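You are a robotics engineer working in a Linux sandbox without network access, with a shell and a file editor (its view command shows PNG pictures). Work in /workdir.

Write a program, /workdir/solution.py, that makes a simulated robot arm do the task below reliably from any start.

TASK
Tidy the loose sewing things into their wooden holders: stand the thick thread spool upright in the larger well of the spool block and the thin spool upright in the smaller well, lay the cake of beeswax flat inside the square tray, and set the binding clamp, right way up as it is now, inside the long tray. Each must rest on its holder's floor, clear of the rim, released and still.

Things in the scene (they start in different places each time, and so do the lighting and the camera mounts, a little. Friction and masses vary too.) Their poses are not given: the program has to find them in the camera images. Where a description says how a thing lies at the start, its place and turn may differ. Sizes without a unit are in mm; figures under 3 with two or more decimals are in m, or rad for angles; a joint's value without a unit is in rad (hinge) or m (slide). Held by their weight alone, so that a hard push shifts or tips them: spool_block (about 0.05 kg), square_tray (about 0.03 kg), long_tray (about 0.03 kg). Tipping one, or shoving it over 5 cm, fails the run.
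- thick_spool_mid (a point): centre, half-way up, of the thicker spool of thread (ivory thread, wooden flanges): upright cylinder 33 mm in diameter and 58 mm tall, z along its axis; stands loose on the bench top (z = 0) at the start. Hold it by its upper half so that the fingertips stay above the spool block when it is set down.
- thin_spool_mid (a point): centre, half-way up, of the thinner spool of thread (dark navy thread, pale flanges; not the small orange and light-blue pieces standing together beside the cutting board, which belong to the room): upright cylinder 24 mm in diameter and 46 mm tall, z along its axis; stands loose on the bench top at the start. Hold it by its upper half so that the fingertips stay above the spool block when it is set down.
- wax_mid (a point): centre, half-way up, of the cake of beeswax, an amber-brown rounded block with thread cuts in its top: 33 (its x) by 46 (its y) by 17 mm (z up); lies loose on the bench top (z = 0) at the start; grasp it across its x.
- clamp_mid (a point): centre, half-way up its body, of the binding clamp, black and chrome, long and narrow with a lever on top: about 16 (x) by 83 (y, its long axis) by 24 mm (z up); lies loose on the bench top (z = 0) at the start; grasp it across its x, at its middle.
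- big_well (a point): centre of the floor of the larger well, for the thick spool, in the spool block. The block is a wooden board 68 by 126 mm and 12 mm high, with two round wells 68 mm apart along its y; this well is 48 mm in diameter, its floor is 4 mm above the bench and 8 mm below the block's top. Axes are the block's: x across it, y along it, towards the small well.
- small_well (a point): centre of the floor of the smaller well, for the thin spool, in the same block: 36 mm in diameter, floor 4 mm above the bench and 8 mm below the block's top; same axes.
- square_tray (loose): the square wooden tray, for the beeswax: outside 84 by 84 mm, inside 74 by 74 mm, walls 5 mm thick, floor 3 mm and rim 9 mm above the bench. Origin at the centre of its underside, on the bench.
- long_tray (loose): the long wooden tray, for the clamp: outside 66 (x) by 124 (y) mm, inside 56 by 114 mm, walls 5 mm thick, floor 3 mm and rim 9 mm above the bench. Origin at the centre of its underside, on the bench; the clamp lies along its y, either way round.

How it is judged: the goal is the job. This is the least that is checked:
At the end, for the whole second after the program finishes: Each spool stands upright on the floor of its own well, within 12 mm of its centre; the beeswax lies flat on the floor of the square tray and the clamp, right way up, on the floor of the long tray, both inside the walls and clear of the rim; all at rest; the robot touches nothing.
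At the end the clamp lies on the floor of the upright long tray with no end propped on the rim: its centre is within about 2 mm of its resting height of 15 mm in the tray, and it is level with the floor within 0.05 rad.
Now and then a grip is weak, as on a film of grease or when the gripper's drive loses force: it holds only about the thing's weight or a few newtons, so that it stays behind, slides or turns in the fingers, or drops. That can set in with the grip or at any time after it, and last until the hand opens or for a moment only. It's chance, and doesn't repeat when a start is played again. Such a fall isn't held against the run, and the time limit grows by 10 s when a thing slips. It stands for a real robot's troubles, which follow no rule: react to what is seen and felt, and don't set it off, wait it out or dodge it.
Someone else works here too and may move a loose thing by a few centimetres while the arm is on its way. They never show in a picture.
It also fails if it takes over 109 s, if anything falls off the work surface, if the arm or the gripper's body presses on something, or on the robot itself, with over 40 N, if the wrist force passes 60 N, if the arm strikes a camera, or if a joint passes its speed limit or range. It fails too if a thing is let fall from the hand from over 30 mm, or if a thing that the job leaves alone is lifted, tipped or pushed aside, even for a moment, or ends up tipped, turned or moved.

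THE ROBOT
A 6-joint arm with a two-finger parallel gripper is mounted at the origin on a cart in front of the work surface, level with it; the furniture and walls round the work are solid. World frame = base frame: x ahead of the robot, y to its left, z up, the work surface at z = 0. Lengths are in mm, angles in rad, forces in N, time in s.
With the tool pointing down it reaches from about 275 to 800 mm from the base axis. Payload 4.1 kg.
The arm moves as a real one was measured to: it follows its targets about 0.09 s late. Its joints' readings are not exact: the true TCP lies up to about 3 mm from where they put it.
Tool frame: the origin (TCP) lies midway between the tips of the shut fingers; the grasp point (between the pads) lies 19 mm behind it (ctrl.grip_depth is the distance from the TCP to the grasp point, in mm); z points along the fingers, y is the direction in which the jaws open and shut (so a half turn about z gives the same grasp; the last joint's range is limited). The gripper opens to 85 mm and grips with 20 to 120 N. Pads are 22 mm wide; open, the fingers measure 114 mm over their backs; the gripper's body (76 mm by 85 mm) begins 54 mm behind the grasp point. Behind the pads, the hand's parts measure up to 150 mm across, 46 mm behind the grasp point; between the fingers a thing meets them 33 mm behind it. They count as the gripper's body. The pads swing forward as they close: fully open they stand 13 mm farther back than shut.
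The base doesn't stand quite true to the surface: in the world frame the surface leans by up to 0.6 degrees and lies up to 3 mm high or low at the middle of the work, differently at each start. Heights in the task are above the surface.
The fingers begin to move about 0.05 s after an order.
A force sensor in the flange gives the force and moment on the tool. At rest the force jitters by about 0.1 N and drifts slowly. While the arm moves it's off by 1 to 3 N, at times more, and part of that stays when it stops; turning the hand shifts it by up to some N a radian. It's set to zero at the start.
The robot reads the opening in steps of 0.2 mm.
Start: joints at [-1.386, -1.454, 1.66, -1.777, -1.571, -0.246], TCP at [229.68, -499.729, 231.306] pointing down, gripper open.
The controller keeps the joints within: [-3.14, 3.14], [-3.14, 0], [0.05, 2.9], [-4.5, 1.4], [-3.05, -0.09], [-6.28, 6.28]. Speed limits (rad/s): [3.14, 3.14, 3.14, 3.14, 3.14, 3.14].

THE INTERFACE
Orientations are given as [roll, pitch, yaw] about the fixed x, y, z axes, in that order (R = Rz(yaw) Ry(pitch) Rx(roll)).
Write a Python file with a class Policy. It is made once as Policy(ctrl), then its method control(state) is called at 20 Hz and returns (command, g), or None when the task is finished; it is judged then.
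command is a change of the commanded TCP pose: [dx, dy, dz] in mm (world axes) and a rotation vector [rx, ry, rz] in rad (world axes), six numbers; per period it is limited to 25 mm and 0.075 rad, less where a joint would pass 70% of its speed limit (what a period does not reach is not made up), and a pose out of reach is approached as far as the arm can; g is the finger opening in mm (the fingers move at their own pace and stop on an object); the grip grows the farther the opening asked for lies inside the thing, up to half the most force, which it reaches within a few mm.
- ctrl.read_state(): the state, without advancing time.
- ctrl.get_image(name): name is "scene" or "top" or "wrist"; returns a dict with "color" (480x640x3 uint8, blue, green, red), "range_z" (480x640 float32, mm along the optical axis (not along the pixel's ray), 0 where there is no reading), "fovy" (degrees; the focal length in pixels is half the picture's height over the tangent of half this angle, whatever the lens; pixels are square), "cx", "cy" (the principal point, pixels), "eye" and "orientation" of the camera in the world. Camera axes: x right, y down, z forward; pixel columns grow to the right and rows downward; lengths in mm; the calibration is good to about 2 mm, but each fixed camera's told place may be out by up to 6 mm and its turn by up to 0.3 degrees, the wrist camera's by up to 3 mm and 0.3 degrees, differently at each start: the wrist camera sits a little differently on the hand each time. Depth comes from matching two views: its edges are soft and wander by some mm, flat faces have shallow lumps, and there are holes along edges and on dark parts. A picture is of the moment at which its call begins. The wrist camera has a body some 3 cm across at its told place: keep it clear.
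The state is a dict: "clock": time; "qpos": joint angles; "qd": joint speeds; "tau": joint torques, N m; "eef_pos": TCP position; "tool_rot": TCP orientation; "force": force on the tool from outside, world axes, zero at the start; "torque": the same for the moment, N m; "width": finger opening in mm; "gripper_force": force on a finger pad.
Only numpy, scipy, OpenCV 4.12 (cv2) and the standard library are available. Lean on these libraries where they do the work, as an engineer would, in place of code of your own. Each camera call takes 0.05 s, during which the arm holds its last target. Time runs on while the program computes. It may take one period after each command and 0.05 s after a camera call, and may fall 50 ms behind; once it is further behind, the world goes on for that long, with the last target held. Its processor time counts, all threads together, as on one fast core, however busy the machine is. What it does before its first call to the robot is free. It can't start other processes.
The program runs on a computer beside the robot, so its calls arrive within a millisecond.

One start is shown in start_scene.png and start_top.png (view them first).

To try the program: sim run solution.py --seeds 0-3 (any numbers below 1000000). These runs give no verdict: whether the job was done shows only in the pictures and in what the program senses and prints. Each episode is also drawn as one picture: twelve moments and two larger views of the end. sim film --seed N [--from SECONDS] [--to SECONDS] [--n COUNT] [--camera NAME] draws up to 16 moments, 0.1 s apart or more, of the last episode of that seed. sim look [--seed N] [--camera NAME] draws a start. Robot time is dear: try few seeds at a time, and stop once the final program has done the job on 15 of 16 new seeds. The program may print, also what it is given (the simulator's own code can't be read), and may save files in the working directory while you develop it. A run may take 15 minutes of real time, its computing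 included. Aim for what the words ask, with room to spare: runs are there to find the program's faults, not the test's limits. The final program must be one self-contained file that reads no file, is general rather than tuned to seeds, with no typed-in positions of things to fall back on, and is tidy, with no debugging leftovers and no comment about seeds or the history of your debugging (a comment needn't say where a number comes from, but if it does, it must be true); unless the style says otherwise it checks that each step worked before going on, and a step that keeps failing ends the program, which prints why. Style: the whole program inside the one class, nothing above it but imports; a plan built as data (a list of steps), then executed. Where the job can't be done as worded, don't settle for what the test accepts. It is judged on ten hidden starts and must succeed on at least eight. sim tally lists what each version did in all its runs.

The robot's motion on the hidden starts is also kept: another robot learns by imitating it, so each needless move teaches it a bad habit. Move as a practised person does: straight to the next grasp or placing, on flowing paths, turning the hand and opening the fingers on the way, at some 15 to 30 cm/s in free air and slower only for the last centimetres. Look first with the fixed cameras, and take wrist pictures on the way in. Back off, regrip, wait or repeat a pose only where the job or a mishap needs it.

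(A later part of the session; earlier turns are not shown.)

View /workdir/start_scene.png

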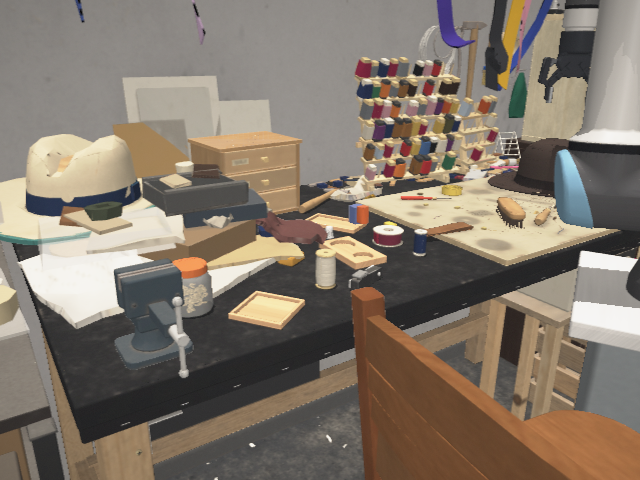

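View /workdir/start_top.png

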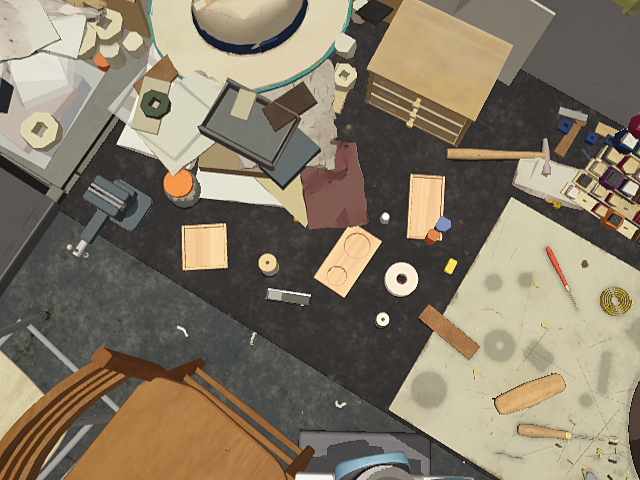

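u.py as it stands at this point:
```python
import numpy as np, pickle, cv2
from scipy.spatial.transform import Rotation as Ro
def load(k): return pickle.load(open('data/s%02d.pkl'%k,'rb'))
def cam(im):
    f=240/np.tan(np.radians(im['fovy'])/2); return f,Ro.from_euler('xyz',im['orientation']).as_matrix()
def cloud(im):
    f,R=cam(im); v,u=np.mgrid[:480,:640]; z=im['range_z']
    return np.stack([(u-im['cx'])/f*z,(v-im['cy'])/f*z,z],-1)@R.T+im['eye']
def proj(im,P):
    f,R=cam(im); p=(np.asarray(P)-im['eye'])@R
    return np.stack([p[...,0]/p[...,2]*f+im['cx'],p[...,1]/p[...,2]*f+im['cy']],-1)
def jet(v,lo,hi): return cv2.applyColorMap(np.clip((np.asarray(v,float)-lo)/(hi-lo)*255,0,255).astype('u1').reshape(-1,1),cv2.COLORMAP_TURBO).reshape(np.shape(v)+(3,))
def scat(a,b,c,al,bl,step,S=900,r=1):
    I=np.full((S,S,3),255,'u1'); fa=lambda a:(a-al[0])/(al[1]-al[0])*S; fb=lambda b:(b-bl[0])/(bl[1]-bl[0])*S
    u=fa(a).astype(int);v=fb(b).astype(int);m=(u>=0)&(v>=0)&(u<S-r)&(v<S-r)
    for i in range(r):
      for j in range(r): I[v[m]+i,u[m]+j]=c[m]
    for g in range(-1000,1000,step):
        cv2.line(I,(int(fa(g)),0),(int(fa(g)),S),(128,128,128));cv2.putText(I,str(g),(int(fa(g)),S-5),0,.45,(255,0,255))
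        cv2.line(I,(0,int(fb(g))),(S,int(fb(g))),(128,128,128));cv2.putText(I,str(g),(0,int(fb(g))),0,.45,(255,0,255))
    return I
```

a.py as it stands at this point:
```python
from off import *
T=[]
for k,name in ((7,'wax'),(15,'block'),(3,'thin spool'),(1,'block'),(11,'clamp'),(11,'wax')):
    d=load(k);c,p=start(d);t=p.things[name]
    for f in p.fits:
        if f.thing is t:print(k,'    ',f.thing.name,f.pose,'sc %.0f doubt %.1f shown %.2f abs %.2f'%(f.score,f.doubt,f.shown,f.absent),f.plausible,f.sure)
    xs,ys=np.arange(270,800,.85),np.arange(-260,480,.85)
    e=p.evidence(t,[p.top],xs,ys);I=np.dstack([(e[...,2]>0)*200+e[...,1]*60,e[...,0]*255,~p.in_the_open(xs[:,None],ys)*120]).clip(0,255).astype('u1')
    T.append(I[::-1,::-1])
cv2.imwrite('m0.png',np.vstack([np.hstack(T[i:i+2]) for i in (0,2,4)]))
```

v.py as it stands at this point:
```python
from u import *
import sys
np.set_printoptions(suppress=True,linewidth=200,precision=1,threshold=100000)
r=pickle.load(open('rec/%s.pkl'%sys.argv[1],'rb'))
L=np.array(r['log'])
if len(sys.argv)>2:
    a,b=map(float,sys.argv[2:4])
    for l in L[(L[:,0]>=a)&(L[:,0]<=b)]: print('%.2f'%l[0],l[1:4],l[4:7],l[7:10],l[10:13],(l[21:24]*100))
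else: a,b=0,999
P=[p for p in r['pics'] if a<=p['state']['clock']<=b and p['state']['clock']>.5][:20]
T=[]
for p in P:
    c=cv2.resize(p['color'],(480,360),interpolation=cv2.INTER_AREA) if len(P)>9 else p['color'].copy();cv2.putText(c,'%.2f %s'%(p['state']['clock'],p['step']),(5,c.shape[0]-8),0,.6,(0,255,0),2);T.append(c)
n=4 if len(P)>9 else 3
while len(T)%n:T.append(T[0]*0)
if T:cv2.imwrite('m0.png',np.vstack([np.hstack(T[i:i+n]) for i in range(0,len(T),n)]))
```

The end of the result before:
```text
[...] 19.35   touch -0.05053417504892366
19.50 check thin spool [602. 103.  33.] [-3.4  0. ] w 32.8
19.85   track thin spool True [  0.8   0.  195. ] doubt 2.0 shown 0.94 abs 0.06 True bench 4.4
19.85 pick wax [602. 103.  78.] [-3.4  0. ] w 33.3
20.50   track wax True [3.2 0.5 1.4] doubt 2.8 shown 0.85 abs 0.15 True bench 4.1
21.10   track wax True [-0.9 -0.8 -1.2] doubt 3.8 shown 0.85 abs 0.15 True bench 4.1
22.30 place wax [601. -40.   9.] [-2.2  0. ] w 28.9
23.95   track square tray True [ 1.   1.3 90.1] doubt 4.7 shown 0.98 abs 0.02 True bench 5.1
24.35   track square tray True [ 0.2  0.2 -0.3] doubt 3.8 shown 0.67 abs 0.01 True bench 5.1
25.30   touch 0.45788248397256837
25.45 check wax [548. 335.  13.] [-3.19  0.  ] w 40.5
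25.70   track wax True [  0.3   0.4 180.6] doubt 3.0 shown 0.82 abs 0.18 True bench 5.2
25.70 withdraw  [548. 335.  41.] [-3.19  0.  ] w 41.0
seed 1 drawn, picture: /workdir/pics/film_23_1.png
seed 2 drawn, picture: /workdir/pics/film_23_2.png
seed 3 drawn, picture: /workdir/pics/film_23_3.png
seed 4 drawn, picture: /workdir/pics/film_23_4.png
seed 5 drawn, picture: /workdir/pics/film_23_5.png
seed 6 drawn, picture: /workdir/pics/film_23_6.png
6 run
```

```bash
cd /workdir; cat > f.py <<'E'
from u import *
import sys
np.set_printoptions(suppress=True,linewidth=200,precision=1)
T=[]
for key in sys.argv[1:]:
    r=pickle.load(open('rec/%s.pkl'%key,'rb'));L=np.array(r['log'])
    F=L[:,7:10];d=np.linalg.norm(F[4:]-F[:-4],axis=1)
    i=[k for k in range(1,len(d)-1) if d[k]>6 and d[k]>=d[max(0,k-6):k+7].max()]
    print(key,[(round(L[k+4,0],2).item(),(F[k+4]-F[k]).round().tolist()) for k in i])
    I=np.full((300,1900,3),255,'u1');t=L[:,0]/L[-1,0]*1900
    sp=np.r_[0,np.linalg.norm(np.diff(L[:,4:6],axis=0),axis=1)/np.diff(L[:,0])]
    for y,c in((L[:,6]*1.5,(255,0,0)),(sp*.8,(0,0,255)),(L[:,10],(0,150,0)),(-L[:,13]*50,(0,160,255)),(L[:,14]*100+1,(160,0,160))):cv2.polylines(I,[np.c_[t,295-y].astype(np.int32)],False,c,1,cv2.LINE_AA)
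    for s in range(int(L[-1,0])):cv2.putText(I,str(s),(int(s/L[-1,0]*1900),12),0,.4,(0,0,0))
    T.append(I)
cv2.imwrite('m1.png',np.vstack(T))
E
cat > ends.py <<'E'
import cv2,numpy as np,re
fs=re.findall(r'seed (\d+) drawn, picture: (\S+)',open('out.txt').read());T=[]
for s,f in fs:
    I=cv2.imread(f)[675:];I=np.hstack([I[:,:600],I[100:370,720:1080].repeat(5,0).repeat(5,1)[::3,::3]]);I=cv2.resize(I,(940,352),interpolation=cv2.INTER_AREA);I=np.clip(I*1.3,0,255).astype('u1');cv2.putText(I,s,(5,345),0,1,(0,255,0),2);T.append(I)
if len(T)%2:T.append(T[0]*0)
for g in range(0,len(T),8):cv2.imwrite('e%d.png'%(g//8),np.vstack([np.hstack(T[i:i+2]) for i in range(g,min(g+8,len(T)),2)]))
E
python3 f.py r357329 r330061 r334177 r356272 r323067 r340376; python3 ends.py
```

View /workdir/m1.png

View /workdir/e0.png

```text
r357329 [(5.9, [-0.0, 0.0, -7.0]), (8.65, [5.0, 1.0, -20.0]), (13.95, [3.0, 0.0, -19.0]), (18.0, [8.0, 1.0, -31.0]), (20.15, [1.0, 0.0, -9.0]), (22.75, [4.0, -1.0, -17.0])]
r330061 [(4.6, [0.0, 0.0, -7.0]), (7.4, [4.0, 2.0, -22.0]), (12.9, [4.0, 3.0, -25.0]), (15.25, [0.0, 0.0, -8.0]), (17.2, [7.0, 1.0, -31.0]), (19.35, [0.0, -1.0, -6.0]), (21.95, [6.0, -2.0, -23.0])]
r334177 [(6.7, [-0.0, -0.0, -6.0]), (8.85, [4.0, 0.0, -20.0]), (11.15, [0.0, -2.0, -6.0]), (13.25, [5.0, 1.0, -21.0]), (15.7, [2.0, 0.0, -7.0]), (18.7, [3.0, 1.0, -19.0]), (22.0, [2.0, 0.0, -10.0]), (24.75, [5.0, -2.0, -25.0])]
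r356272 [(8.05, [5.0, -1.0, -23.0]), (10.75, [1.0, -0.0, -7.0]), (13.2, [6.0, 3.0, -25.0]), (15.55, [1.0, 0.0, -9.0]), (18.3, [4.0, -1.0, -20.0]), (22.85, [-5.0, -2.0, 21.0])]
r323067 [(8.95, [-5.0, 1.0, 17.0]), (11.75, [-1.0, -0.0, -7.0]), (14.45, [5.0, 0.0, -22.0]), (16.85, [-0.0, -1.0, -7.0]), (19.25, [5.0, 2.0, -20.0]), (21.95, [0.0, -1.0, -7.0]), (24.95, [4.0, 0.0, -18.0])]
r340376 [(6.95, [1.0, -0.0, -6.0]), (10.05, [3.0, 1.0, -17.0]), (12.75, [-0.0, -0.0, -7.0]), (14.8, [9.0, 1.0, -32.0]), (17.05, [0.0, 0.0, -7.0]), (19.6, [5.0, -0.0, -20.0]), (22.4, [0.0, -1.0, -7.0]), (25.55, [4.0, 2.0, -19.0])]
```

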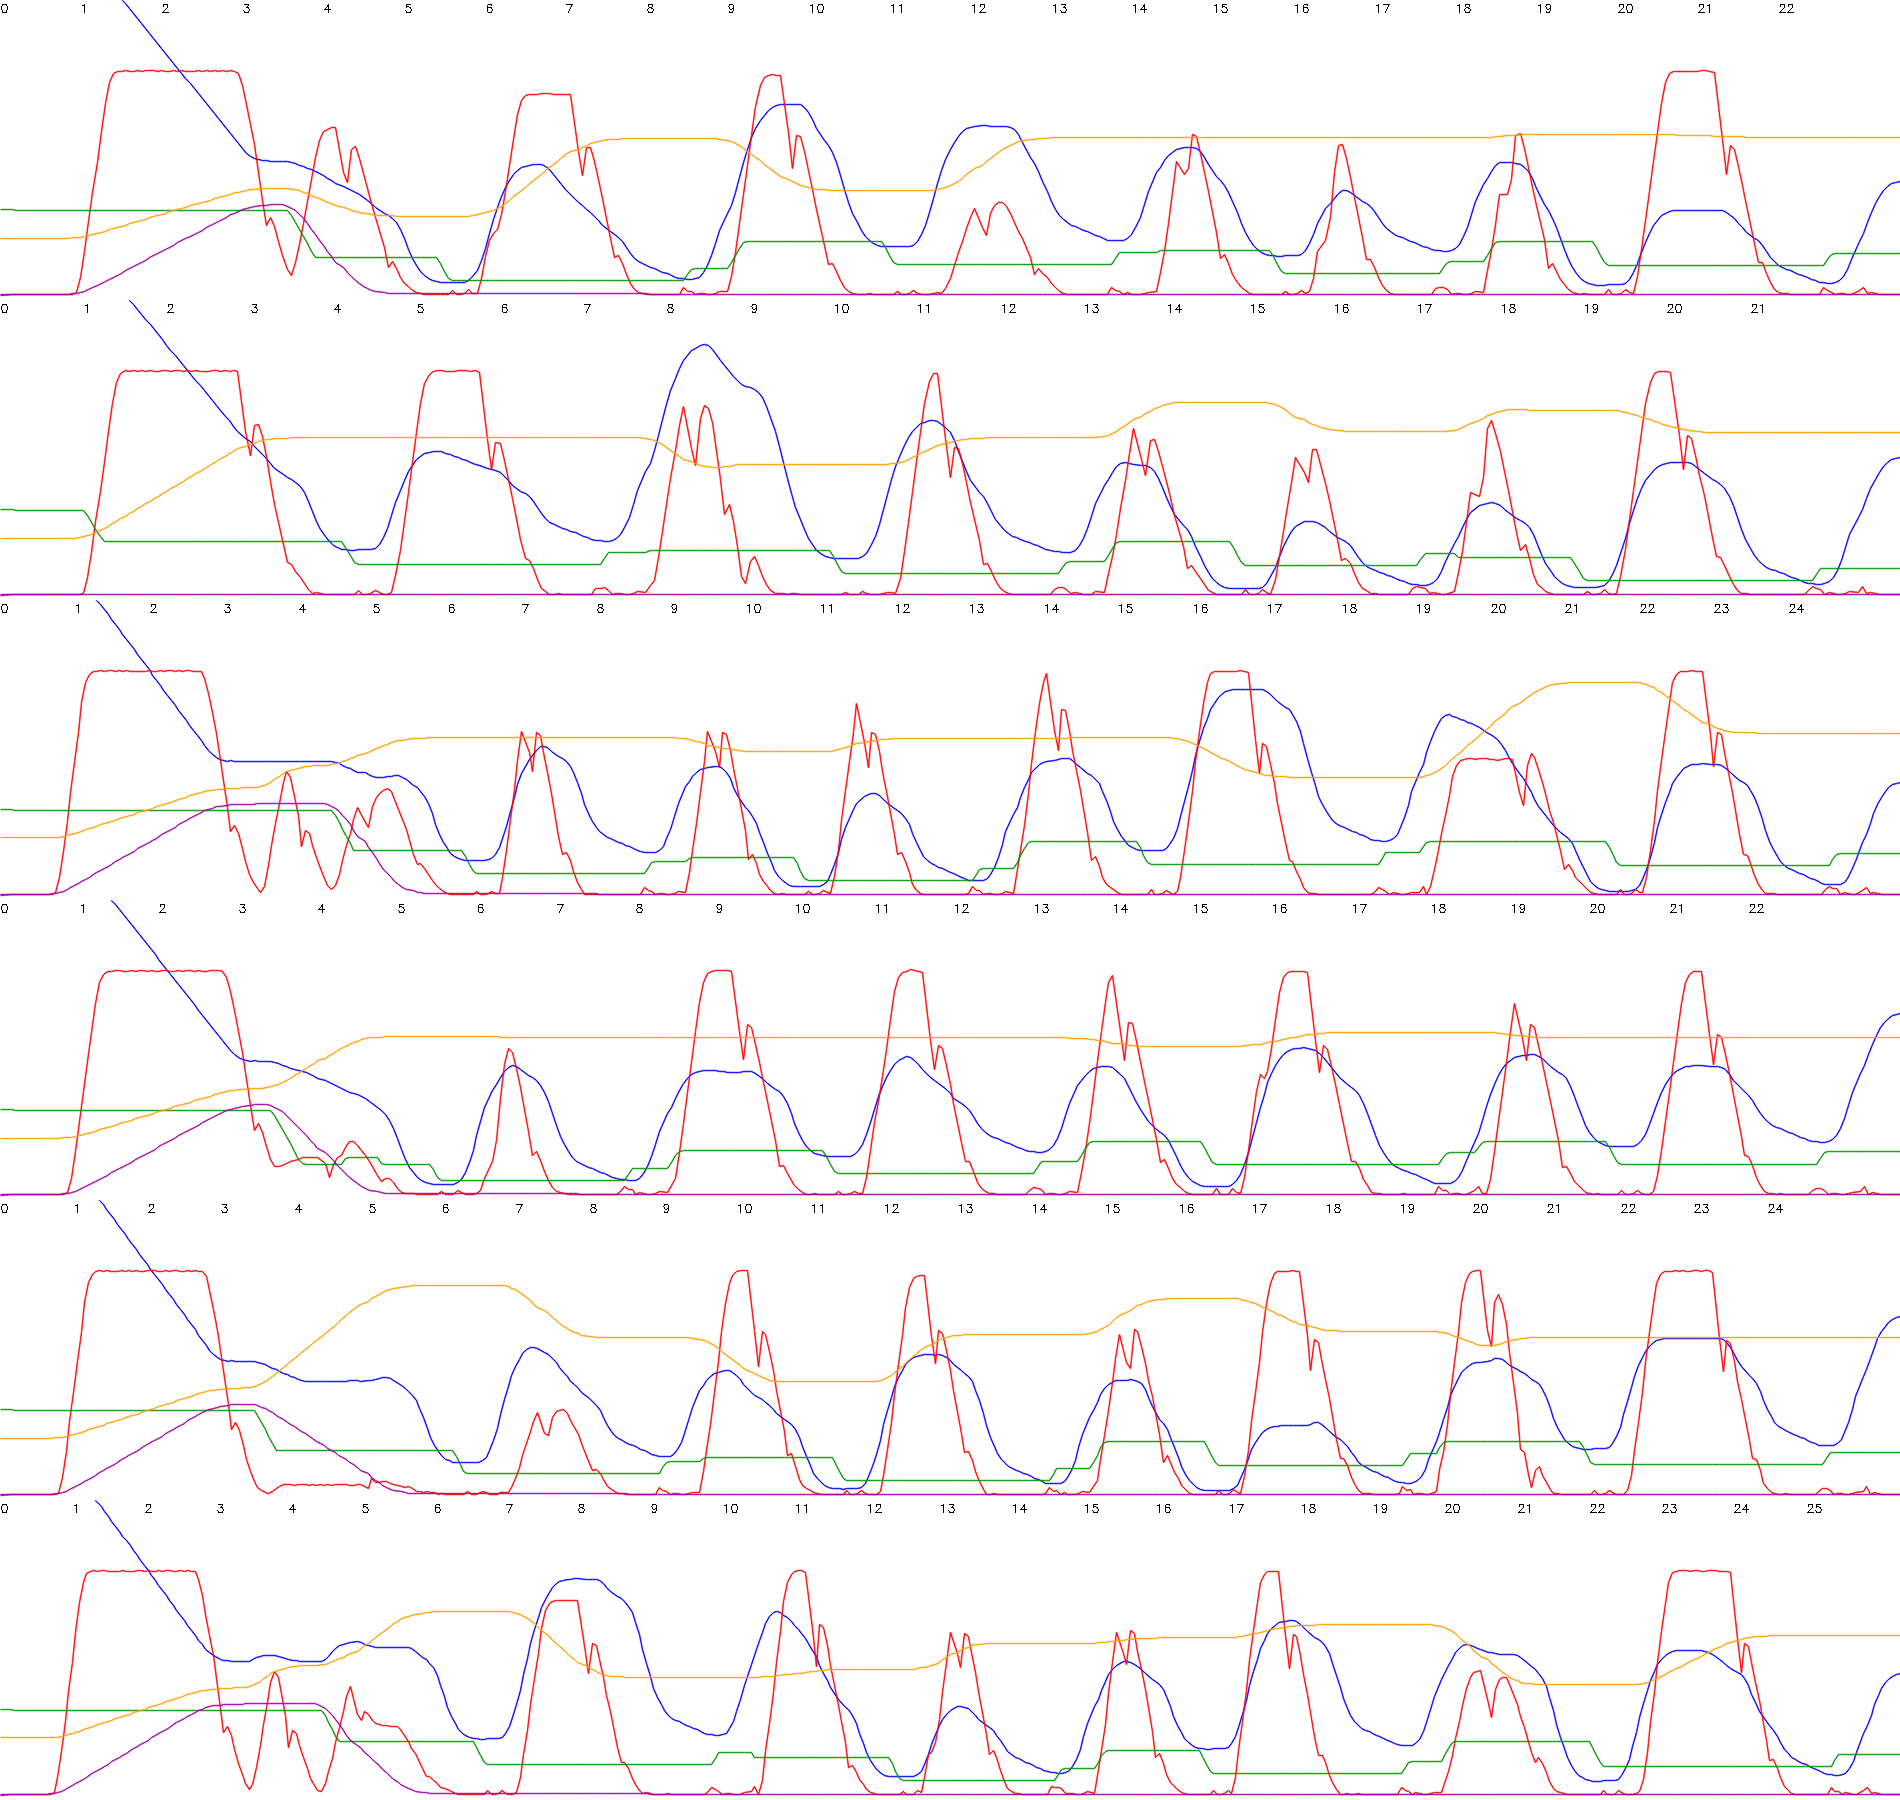

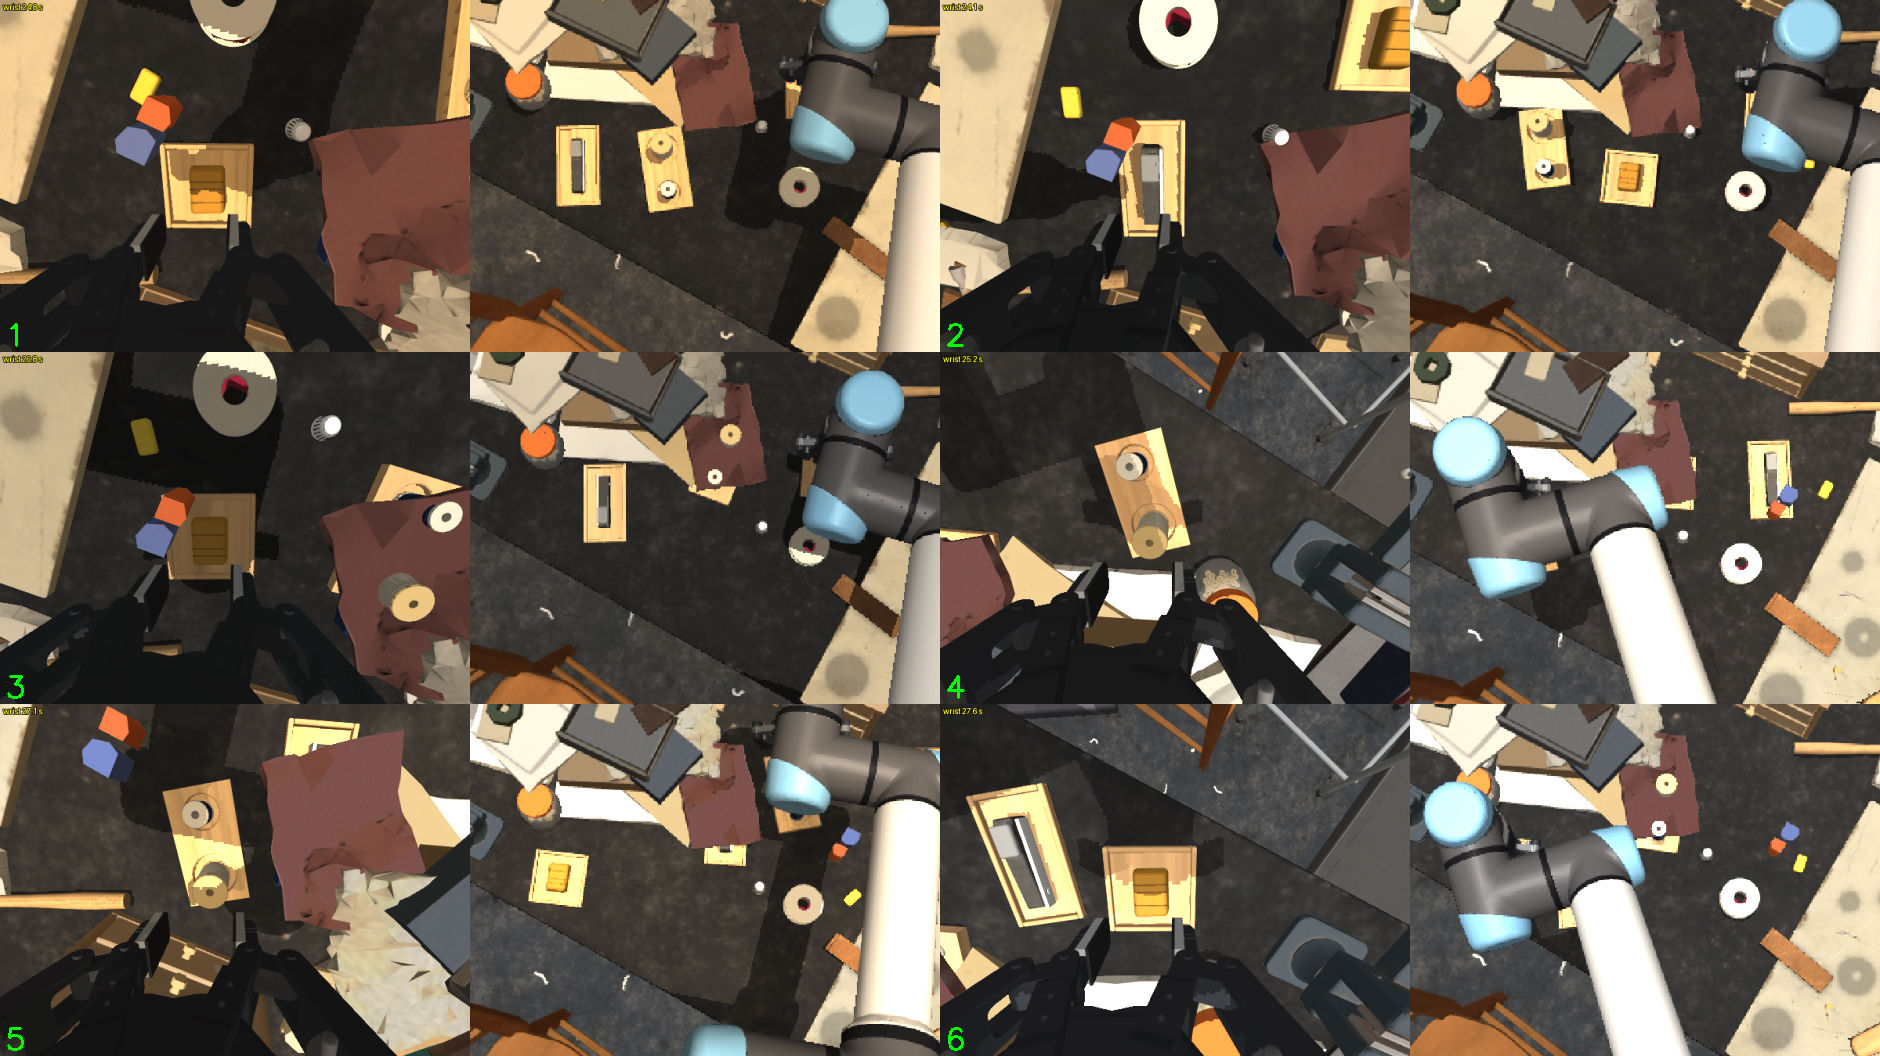

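```bash
cd /workdir; cat > a.py <<'E'
from u import *
T={}
for key in 'r357329 r330061 r334177 r356272 r323067 r340376'.split():
  r=pickle.load(open('rec/%s.pkl'%key,'rb'))
  for im in r['pics']:
    if not im['step'].startswith('place'):continue
    s=im['state'];R=Ro.from_euler('xyz',s['tool_rot']).as_matrix();t=((cloud(im)-s['eef_pos'])@R);m=(abs(t[...,1])<.2*s['width'])&(im['range_z']>0)
    T.setdefault(im['step'],[]).append((t[m],np.tile(jet([len(T.get(im['step'],[]))],0,12),(m.sum(),1))))
I=[scat(np.vstack([a for a,b in v])[:,0],np.vstack([a for a,b in v])[:,2],np.vstack([b for a,b in v]),(-65,65),(-70,60),10,S=700) for k,v in sorted(T.items())]
cv2.imwrite('m0.png',np.vstack([np.hstack(I[:2]),np.hstack(I[2:])]))
E
python3 a.py
```

View /workdir/m0.png

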